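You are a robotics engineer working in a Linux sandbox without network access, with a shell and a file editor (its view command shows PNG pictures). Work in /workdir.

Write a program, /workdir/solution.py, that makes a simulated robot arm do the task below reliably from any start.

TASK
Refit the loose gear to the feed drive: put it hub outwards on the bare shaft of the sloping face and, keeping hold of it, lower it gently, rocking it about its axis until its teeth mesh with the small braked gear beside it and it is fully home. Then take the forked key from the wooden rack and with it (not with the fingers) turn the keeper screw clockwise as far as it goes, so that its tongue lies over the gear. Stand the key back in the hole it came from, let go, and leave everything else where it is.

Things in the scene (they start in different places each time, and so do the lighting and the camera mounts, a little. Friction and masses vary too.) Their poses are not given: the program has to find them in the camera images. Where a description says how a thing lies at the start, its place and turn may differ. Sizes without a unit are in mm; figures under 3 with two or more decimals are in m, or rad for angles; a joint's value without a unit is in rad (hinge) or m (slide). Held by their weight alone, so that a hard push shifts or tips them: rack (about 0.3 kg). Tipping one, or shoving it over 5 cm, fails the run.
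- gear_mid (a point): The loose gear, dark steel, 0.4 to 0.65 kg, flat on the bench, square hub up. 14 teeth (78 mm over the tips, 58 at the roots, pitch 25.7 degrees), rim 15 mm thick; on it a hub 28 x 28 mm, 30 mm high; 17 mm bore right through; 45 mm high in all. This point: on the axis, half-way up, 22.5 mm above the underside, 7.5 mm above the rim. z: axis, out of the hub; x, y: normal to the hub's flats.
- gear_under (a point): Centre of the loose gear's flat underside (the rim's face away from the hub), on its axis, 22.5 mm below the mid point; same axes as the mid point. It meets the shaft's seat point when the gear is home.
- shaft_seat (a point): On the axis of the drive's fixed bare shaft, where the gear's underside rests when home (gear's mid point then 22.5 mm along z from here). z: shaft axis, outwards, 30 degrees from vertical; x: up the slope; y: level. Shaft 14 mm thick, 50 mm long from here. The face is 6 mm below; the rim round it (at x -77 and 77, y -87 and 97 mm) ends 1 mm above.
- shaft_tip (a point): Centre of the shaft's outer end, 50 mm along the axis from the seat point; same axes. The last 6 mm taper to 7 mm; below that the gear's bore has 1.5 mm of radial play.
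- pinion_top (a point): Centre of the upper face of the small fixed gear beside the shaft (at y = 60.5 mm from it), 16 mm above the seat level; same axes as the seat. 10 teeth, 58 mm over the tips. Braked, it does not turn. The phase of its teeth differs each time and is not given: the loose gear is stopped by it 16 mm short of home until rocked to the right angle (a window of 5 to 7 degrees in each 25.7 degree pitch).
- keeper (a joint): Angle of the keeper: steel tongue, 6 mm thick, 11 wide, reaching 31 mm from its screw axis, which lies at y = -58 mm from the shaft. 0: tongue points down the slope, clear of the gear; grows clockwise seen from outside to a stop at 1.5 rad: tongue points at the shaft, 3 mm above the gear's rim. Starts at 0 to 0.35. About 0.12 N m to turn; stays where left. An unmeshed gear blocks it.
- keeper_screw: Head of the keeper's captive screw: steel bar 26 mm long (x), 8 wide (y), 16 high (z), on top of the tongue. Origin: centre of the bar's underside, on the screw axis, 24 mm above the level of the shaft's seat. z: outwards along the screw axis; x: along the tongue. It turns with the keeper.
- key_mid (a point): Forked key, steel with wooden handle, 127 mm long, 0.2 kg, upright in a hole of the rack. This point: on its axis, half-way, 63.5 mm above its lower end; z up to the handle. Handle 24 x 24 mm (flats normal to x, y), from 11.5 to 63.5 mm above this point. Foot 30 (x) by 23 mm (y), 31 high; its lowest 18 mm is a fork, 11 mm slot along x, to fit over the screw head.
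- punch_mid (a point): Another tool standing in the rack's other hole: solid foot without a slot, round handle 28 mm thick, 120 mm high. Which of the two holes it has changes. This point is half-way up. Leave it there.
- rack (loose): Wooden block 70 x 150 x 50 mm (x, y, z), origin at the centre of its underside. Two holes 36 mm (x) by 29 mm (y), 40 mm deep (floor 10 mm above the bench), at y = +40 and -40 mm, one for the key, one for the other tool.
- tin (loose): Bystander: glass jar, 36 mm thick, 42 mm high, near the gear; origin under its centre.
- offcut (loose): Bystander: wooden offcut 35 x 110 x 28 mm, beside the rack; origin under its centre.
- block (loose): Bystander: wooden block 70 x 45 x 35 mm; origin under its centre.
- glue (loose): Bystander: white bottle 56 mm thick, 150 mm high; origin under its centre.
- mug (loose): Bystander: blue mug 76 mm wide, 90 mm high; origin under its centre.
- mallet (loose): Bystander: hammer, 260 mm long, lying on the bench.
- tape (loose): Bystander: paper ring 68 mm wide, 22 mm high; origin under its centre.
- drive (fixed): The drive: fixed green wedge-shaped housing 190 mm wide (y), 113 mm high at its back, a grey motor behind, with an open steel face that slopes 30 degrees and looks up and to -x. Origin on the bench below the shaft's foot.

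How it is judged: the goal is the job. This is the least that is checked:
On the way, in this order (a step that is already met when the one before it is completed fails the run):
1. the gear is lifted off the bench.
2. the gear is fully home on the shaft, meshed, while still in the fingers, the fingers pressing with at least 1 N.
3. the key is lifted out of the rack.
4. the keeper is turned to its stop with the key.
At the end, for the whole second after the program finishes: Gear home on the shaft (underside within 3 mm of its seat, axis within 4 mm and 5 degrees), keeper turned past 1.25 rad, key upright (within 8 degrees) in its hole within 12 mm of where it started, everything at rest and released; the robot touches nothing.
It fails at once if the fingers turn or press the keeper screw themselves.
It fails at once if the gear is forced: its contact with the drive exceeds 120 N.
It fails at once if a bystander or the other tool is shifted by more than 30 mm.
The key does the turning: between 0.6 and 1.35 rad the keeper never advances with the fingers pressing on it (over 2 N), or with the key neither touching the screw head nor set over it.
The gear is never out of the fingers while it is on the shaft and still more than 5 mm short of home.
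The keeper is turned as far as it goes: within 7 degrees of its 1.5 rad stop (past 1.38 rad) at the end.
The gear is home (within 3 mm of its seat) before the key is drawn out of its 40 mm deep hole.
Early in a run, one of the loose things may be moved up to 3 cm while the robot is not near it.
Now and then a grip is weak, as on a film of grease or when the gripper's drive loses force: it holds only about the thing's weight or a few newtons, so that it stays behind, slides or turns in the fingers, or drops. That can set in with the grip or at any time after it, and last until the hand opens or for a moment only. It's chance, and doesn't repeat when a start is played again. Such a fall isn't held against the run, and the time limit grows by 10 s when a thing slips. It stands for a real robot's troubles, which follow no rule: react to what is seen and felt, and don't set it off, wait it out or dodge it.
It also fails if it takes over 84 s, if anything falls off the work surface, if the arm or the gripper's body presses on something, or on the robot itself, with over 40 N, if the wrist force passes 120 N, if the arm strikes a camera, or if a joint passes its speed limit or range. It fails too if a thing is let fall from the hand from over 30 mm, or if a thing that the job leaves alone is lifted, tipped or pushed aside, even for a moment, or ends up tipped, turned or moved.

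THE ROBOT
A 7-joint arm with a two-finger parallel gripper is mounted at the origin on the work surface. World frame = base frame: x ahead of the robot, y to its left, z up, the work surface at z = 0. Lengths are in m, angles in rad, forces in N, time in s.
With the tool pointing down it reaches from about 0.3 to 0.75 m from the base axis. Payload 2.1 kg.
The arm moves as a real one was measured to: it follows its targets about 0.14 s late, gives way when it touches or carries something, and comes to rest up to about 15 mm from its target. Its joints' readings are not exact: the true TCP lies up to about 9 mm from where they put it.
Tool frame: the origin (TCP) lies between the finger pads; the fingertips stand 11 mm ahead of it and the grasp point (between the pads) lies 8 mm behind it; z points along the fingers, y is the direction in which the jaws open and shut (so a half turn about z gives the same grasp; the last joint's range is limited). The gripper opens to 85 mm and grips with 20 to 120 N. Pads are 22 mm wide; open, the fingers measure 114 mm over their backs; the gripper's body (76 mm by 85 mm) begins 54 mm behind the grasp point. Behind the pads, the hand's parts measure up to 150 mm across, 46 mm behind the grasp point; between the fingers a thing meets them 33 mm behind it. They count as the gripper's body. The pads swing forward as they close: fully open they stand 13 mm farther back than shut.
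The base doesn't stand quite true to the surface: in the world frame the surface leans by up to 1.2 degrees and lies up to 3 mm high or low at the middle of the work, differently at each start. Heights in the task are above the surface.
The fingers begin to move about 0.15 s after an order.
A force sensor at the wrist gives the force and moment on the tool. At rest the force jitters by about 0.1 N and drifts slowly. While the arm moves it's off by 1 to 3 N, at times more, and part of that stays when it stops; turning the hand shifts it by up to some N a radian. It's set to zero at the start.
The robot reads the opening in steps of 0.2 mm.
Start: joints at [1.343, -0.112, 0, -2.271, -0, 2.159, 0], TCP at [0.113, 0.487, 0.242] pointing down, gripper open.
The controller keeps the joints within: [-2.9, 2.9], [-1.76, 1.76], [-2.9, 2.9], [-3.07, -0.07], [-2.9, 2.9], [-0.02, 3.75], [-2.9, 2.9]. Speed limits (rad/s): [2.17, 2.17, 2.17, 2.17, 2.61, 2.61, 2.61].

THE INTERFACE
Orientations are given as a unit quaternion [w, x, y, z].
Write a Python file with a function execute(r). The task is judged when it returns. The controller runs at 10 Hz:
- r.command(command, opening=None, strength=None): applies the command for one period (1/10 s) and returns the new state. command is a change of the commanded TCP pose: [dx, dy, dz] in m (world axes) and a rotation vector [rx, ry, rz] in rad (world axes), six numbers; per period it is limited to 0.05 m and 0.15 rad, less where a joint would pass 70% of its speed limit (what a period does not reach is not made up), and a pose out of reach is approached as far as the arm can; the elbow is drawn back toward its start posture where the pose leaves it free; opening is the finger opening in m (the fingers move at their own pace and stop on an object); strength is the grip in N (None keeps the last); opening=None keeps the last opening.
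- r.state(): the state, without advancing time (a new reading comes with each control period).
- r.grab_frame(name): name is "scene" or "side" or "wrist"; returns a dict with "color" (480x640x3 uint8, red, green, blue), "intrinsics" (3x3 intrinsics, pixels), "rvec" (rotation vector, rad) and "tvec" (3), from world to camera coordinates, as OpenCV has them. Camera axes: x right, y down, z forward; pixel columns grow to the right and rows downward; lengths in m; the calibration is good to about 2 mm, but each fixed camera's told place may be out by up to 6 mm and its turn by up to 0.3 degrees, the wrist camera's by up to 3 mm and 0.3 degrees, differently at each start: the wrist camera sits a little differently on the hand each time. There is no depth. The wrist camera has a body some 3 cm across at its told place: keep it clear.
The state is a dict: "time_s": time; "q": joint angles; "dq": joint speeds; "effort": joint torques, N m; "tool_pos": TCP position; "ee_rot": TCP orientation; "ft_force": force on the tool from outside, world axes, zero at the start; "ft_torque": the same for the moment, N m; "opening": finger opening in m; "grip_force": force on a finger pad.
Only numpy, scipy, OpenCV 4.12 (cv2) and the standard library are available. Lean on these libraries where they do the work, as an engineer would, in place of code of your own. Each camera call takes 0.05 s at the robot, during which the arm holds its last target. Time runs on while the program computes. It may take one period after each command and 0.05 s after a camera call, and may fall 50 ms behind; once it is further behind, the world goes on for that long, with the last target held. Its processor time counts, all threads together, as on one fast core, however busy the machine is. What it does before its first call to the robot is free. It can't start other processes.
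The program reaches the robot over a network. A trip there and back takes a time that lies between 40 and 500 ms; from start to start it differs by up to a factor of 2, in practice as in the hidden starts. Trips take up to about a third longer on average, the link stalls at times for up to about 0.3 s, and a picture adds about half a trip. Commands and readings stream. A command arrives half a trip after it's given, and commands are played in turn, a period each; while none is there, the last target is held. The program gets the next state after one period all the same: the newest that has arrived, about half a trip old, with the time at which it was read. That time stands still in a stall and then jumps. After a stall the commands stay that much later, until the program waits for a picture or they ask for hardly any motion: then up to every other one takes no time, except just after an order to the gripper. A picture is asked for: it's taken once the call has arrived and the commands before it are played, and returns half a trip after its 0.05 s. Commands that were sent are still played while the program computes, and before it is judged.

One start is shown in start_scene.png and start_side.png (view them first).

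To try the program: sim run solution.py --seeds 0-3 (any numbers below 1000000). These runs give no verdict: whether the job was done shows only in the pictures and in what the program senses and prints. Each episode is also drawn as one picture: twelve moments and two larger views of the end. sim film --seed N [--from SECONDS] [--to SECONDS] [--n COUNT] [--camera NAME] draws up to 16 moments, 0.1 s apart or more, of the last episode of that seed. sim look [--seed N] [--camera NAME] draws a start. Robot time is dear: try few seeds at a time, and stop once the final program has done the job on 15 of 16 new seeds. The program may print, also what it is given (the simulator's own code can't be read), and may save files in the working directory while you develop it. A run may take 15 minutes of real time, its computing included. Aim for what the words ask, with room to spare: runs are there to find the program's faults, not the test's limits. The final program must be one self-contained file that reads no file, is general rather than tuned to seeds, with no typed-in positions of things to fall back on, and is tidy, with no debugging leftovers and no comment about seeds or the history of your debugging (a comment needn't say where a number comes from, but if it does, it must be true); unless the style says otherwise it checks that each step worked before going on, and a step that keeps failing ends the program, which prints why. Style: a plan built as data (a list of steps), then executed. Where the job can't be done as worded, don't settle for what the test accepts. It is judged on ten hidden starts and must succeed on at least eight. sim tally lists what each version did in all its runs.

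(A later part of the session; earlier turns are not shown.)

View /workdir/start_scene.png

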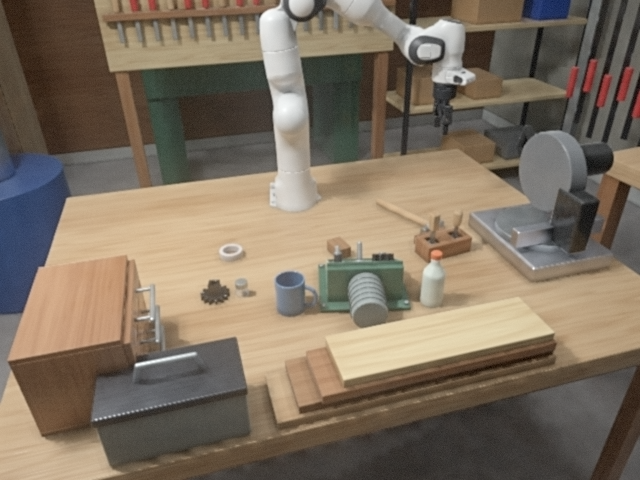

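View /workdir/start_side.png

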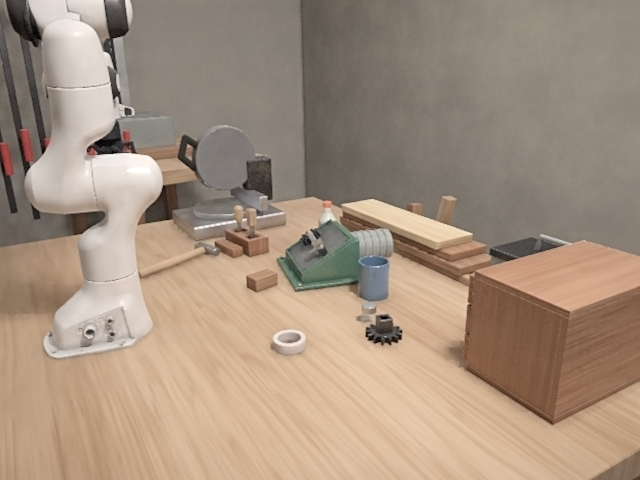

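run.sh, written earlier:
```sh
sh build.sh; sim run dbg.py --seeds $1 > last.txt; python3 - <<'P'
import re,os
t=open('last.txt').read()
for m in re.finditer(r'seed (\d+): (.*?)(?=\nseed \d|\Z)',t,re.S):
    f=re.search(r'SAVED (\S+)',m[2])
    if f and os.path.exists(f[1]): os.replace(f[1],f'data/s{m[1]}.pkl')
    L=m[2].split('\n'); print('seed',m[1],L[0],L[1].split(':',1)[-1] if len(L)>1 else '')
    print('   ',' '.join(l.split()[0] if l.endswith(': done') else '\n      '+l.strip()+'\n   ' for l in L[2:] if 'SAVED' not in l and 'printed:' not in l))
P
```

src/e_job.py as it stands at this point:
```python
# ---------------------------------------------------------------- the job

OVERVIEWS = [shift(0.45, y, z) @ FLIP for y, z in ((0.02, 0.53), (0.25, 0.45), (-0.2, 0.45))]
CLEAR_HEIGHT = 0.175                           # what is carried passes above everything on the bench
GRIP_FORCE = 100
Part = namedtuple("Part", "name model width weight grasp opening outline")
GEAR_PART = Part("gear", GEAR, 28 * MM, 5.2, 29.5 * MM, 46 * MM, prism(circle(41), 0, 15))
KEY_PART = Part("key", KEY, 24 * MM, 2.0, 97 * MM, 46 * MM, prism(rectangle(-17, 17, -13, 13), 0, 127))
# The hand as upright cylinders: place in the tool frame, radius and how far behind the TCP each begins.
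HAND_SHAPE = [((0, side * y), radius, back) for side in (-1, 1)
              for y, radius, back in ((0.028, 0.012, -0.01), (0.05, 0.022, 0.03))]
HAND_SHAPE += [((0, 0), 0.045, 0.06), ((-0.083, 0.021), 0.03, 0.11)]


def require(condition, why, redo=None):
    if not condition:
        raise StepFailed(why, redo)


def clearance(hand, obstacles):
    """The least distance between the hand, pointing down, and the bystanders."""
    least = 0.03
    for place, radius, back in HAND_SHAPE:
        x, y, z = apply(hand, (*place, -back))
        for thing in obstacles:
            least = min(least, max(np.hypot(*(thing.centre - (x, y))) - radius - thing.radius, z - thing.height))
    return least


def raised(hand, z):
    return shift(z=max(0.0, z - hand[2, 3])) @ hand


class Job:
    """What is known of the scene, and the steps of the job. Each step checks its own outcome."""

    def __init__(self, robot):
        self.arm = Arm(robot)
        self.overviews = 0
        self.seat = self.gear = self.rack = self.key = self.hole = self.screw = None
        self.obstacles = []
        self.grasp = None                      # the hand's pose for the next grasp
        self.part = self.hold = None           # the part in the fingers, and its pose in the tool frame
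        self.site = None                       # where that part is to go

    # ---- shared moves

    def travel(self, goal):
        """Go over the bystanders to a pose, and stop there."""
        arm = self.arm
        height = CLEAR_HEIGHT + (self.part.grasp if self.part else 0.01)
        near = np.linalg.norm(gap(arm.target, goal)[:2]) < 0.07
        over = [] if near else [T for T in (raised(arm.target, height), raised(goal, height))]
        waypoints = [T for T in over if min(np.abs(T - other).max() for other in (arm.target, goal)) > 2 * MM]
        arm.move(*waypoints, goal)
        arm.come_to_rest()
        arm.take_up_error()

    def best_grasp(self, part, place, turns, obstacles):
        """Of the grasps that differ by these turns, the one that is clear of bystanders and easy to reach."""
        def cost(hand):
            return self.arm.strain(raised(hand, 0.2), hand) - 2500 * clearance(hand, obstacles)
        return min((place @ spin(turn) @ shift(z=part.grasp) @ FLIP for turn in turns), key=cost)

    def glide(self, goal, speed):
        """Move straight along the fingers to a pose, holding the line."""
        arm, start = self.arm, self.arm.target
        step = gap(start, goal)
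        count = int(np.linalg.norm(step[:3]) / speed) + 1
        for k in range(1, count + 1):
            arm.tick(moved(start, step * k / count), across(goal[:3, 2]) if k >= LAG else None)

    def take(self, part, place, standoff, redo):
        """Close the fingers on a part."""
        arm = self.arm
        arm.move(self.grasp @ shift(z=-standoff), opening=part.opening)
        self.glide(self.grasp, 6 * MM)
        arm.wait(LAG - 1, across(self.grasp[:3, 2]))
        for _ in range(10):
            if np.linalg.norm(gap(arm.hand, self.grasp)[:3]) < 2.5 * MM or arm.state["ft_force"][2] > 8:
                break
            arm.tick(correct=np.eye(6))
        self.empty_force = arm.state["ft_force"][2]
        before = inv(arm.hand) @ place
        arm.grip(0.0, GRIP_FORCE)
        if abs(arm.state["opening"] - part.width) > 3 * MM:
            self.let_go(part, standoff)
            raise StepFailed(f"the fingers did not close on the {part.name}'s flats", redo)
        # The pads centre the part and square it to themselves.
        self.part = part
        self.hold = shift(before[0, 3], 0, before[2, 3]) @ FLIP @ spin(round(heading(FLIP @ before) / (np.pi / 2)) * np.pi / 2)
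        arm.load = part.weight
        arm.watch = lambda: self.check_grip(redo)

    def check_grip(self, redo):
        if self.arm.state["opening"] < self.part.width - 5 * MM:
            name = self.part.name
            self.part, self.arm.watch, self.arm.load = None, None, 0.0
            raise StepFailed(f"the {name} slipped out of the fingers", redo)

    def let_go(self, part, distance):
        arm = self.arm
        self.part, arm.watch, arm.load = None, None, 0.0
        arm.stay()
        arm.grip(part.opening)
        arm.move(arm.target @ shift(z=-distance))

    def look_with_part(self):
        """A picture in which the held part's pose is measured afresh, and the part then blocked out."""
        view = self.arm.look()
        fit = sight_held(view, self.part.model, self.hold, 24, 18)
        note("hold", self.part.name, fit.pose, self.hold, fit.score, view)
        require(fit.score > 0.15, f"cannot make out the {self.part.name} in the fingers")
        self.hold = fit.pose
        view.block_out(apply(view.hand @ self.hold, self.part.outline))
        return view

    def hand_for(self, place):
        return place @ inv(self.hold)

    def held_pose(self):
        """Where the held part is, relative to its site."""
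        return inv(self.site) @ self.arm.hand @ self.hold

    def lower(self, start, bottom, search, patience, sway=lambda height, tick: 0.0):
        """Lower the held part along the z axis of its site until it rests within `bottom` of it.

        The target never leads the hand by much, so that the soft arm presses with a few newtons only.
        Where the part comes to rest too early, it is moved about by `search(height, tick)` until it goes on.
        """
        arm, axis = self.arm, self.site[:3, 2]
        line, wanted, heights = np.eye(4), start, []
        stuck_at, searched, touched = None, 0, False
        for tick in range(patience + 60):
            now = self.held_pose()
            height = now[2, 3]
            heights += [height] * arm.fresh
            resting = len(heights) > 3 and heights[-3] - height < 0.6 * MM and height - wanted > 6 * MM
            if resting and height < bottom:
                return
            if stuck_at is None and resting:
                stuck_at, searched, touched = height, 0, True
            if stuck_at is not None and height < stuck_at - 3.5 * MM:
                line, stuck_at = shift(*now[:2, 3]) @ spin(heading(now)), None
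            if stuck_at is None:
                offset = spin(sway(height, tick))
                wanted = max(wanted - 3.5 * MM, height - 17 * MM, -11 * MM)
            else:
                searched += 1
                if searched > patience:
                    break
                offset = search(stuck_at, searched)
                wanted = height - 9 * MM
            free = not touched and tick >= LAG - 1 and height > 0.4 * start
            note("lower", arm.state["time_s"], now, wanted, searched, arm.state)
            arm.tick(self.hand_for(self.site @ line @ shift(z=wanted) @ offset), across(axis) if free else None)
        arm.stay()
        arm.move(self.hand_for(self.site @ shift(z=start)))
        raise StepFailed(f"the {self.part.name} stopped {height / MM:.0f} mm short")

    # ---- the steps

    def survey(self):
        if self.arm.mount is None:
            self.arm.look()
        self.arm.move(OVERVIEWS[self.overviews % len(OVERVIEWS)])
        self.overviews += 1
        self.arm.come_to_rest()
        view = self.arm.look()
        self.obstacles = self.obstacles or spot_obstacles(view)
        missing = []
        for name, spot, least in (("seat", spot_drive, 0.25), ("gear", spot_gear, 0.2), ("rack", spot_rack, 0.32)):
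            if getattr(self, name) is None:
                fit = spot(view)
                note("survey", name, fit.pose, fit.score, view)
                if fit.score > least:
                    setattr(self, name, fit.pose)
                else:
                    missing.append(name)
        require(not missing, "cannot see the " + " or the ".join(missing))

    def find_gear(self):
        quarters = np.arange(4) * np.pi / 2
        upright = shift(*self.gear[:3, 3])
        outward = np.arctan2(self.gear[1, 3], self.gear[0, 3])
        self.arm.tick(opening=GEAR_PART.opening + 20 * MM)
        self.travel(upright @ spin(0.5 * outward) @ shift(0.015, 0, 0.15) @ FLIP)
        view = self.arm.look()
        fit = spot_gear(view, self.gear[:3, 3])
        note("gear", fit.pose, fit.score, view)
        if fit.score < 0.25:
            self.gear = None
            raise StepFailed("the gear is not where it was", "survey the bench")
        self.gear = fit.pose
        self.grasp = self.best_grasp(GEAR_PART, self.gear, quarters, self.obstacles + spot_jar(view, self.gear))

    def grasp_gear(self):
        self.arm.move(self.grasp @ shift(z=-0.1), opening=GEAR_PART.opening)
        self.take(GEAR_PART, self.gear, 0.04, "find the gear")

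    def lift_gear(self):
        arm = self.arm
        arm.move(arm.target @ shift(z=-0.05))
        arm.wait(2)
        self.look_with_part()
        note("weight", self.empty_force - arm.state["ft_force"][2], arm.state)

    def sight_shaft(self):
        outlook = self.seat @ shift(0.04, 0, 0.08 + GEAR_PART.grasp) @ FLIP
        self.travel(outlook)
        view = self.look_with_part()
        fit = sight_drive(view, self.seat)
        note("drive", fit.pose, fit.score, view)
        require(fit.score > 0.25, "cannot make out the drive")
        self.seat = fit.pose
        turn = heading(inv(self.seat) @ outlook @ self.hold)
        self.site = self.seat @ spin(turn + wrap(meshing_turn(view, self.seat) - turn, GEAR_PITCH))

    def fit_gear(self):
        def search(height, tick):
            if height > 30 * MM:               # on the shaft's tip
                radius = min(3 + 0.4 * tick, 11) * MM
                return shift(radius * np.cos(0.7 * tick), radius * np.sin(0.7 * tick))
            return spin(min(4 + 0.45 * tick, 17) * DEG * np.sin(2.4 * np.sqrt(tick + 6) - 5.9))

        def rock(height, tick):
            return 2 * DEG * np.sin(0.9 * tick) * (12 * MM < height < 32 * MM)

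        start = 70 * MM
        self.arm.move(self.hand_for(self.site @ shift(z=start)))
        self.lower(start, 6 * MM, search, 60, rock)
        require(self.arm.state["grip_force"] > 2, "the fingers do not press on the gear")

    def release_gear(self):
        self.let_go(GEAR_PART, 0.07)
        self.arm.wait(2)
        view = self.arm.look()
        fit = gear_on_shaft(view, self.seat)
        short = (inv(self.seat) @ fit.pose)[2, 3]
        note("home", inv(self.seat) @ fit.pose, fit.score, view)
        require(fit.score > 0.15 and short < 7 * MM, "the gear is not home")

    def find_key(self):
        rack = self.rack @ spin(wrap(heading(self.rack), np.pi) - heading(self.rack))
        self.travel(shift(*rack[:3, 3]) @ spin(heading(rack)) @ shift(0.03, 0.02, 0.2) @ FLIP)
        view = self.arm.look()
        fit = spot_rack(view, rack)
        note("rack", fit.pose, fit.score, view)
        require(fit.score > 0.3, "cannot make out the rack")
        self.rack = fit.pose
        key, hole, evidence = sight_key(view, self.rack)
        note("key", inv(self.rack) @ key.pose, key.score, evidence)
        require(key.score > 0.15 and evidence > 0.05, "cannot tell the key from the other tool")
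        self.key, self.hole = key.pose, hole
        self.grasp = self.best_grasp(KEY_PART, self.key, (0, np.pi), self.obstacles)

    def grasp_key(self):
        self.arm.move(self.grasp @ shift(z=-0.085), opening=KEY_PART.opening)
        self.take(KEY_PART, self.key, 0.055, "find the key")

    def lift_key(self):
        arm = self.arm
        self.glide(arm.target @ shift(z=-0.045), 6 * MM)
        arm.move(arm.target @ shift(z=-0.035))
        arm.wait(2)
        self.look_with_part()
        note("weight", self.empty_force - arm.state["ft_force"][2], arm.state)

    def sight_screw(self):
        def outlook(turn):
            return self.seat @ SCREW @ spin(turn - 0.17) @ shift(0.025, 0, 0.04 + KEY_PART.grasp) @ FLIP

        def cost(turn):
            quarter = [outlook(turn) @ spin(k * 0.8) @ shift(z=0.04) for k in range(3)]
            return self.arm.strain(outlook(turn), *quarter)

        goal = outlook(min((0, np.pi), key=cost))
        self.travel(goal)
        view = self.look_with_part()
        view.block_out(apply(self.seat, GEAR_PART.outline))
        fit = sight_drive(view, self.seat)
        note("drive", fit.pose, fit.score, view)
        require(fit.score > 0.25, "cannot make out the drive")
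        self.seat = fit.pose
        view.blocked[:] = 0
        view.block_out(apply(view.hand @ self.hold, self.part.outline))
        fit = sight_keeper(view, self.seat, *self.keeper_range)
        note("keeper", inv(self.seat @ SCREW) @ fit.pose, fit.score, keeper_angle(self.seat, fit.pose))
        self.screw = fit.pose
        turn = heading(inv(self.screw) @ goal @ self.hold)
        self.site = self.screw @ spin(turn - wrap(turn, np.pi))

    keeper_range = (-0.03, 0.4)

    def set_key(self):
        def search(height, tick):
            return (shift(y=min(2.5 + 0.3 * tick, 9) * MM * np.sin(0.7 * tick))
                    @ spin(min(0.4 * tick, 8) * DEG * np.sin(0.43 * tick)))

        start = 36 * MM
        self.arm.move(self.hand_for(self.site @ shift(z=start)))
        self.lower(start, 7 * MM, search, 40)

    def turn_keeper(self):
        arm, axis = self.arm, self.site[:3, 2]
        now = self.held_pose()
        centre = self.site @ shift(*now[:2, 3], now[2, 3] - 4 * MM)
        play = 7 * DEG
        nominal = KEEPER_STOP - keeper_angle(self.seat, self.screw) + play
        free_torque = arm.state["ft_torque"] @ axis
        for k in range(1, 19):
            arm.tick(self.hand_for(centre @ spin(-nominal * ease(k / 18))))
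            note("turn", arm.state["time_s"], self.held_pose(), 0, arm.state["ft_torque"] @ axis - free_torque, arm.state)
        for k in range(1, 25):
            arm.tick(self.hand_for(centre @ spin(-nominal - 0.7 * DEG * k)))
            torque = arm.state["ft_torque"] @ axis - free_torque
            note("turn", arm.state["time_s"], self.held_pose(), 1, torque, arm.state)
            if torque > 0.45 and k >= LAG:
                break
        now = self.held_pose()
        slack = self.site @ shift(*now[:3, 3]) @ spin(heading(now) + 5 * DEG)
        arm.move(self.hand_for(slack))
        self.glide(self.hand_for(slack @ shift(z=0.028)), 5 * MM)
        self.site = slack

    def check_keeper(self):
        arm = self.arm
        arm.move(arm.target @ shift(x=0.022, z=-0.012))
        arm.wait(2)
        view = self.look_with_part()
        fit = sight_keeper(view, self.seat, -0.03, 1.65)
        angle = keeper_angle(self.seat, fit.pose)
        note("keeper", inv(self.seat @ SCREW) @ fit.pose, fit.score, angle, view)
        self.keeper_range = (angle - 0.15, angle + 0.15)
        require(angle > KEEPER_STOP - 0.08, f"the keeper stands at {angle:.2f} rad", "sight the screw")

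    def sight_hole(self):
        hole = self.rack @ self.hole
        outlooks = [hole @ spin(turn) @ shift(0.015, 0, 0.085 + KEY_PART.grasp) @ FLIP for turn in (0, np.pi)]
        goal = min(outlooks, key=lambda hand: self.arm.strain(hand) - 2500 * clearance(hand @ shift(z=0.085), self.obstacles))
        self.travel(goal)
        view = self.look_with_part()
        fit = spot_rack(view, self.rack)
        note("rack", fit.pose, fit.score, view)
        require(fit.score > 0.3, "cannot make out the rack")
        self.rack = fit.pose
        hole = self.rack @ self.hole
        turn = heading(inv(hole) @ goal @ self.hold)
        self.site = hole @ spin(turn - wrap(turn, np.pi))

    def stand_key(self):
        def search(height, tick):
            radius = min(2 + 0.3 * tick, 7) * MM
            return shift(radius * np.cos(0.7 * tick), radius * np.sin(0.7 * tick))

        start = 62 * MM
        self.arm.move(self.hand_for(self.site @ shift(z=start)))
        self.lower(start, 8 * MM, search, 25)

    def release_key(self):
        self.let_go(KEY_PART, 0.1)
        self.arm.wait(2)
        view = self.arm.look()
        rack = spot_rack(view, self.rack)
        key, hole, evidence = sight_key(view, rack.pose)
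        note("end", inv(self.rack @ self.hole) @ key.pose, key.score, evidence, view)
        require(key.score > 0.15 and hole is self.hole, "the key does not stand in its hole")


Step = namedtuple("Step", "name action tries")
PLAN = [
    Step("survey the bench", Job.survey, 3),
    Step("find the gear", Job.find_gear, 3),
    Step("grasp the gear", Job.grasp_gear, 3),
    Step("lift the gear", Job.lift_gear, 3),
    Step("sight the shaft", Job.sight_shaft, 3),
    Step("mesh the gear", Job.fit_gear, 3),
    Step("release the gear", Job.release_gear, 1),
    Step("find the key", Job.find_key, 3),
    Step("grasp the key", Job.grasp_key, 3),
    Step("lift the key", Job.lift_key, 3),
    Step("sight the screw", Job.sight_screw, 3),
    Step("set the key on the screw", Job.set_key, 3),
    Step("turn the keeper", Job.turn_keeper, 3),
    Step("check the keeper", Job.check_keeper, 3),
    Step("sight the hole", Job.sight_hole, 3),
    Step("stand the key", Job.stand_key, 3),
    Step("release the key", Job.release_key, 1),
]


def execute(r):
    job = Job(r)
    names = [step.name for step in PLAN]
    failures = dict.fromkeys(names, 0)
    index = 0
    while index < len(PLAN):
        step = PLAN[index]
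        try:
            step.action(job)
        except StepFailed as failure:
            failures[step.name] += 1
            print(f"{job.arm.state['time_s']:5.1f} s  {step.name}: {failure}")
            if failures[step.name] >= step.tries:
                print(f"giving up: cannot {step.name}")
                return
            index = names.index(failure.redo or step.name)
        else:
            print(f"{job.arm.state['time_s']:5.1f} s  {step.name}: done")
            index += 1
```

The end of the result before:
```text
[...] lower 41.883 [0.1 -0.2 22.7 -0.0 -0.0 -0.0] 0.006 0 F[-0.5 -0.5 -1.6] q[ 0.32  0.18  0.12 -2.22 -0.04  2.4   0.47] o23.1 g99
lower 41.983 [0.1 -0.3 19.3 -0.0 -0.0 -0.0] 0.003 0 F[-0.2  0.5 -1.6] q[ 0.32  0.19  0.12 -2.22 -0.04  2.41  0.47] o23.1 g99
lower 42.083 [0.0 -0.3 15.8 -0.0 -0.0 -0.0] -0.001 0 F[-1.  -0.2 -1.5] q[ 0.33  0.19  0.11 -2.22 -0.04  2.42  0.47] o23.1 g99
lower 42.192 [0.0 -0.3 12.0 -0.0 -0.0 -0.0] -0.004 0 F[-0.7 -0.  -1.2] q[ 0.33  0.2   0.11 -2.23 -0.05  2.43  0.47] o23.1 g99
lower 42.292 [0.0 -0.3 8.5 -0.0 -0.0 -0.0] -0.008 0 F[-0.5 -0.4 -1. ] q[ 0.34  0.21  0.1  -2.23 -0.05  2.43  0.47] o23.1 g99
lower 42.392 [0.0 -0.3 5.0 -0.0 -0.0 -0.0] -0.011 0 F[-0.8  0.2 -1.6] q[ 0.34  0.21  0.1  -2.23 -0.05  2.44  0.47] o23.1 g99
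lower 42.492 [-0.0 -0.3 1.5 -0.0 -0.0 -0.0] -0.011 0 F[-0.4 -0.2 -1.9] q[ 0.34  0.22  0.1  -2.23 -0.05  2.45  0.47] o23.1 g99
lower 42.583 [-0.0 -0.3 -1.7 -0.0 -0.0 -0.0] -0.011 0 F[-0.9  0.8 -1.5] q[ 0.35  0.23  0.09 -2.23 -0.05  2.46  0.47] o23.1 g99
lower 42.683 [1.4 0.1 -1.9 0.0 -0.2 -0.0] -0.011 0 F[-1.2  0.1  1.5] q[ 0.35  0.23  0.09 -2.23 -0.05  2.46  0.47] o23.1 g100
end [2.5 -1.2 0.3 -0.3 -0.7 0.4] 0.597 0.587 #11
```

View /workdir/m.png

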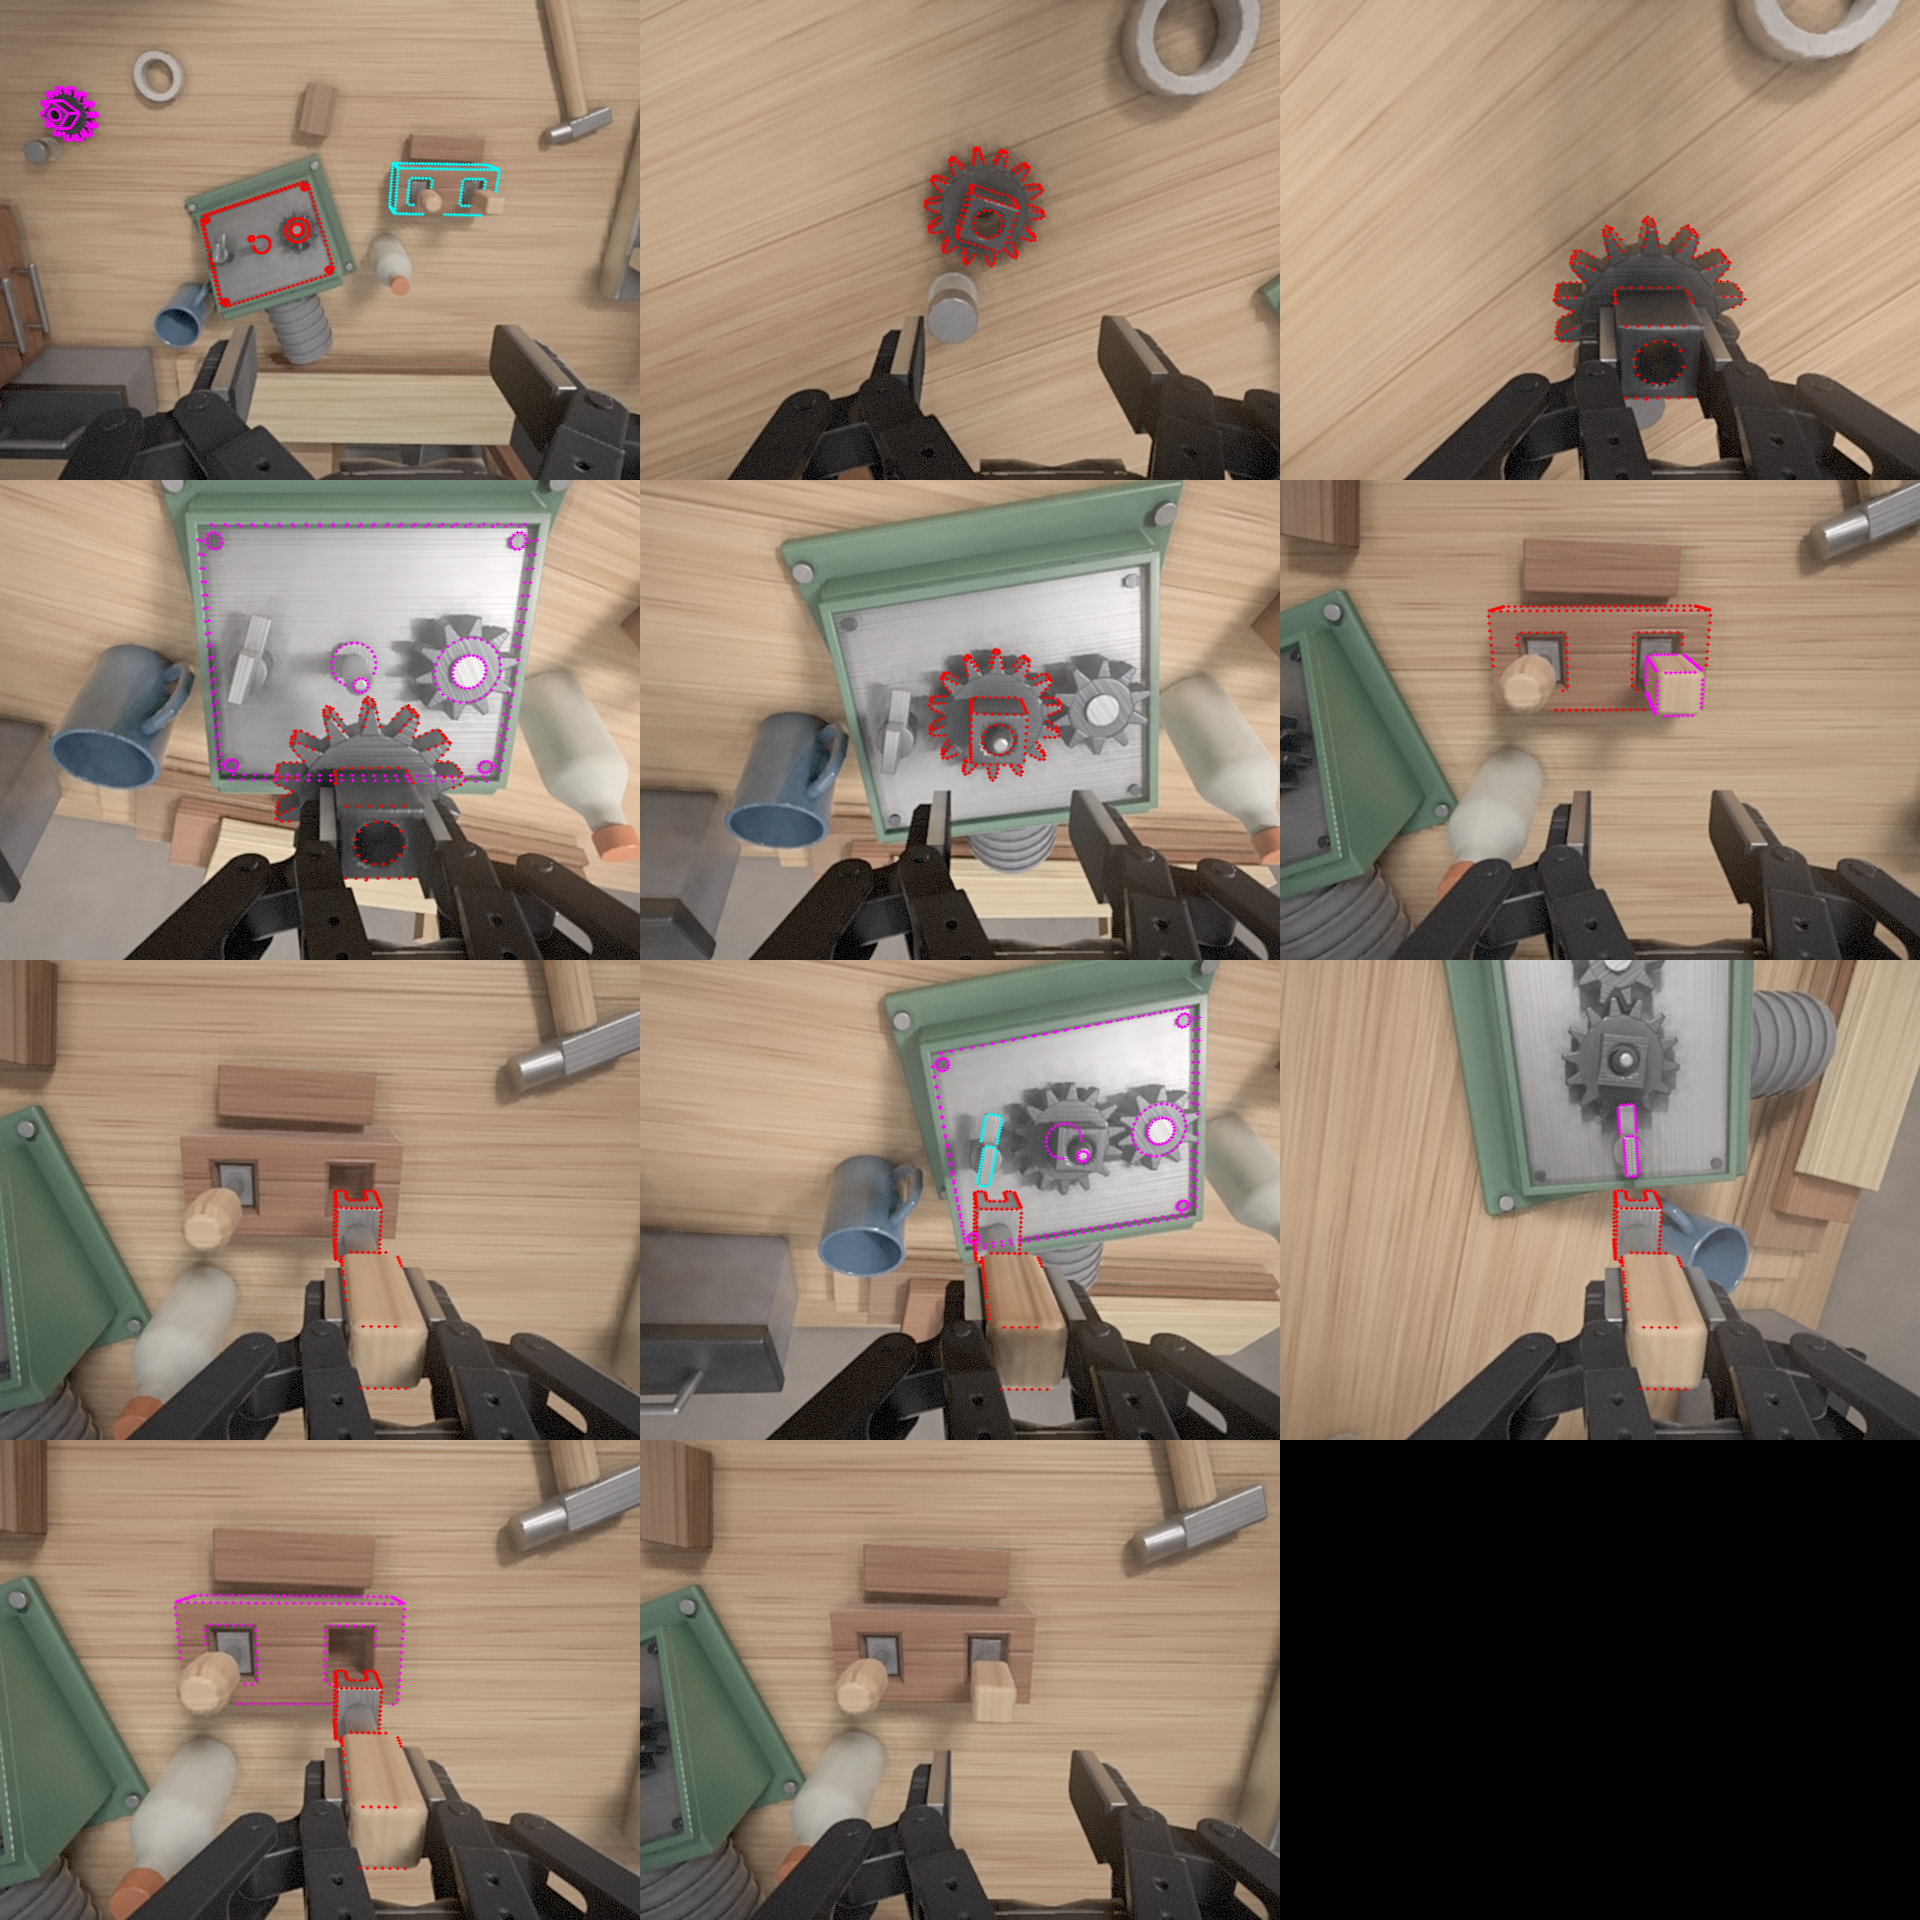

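```bash
cd /workdir; python3 - <<'E'
s=open('src/e_job.py').read()
s=s.replace("""        self.arm.move(self.hand_for(self.site @ shift(z=start)))
        self.lower(""","""        self.lower(""")
s=s.replace("""        line, wanted, heights = np.eye(4), start, []
""","""        arm.move(self.hand_for(self.site @ shift(z=start)))
        arm.come_to_rest()
        arm.wait(3, np.eye(6))
        line, wanted, heights = np.eye(4), start, []
""")
s=s.replace("wanted = max(wanted - 3.5 * MM, height - 17 * MM, -11 * MM)","wanted = max(wanted - 2.5 * MM, height - 14 * MM, -bottom - 3 * MM)")
s=s.replace("height - wanted > 6 * MM","height - wanted > 5 * MM").replace("heights[-3] - height < 0.6 * MM and","heights[-3] - height < 0.6 * MM and tick > 2 * LAG and")
s=s.replace("free = not touched and tick >= LAG - 1 and height","free = not touched and height")
s=s.replace("centre = self.site @ shift(*now[:2, 3], now[2, 3] - 4 * MM)","centre = self.site @ shift(z=now[2, 3] - 4 * MM)")
open('src/e_job.py','w').write(s)
E
sh run.sh 8; sh run.sh 11;  sh run.sh 3-4;  sh run.sh 9
```

```text
seed 8 ran (23.33 s, 1.77 s of it while the program computed)  {'wrist_N': 21.54, 'joint_speed': 0.58}
    3.2 6.5 10.6 11.8 15.0 19.9 
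      21.9 s  release the gear: the gear is not home
    
      giving up: cannot release the gear
   
seed 11 ran (9.92 s, 1.46 s of it while the program computed)  {'wrist_N': 1.59, 'joint_speed': 0.38}
    
      3.1 s  survey the bench: cannot see the gear
    
      5.7 s  survey the bench: cannot see the gear
    
      8.3 s  survey the bench: cannot see the gear
    
      giving up: cannot survey the bench
   
seed 3 ran (53.58 s, 3.24 s of it while the program computed)  {'wrist_N': 12.83, 'joint_speed': 0.54}
    
      2.9 s  survey the bench: cannot see the rack
    5.2 8.3 12.2 13.2 16.3 20.9 22.5 25.8 29.0 30.7 33.9 37.1 41.1 42.1 45.9 50.3 52.1
seed 4 ran (52.03 s, 2.55 s of it while the program computed)  {'wrist_N': 11.93, 'joint_speed': 0.55}
    2.8 6.0 10.2 11.1 15.3 20.0 21.5 23.9 27.0 28.7 31.7 34.9 38.7 39.6 44.2 48.6 50.5
seed 9 ran (56.18 s, 3.57 s of it while the program computed)  {'wrist_N': 10.32, 'joint_speed': 0.55}
    
      2.9 s  survey the bench: cannot see the rack
    
      5.3 s  survey the bench: cannot see the rack
    7.8 10.9 14.9 16.0 20.2 25.2 27.0 29.1 32.5 34.1 37.0 40.3 44.3 45.1 48.5 52.9 54.7
```

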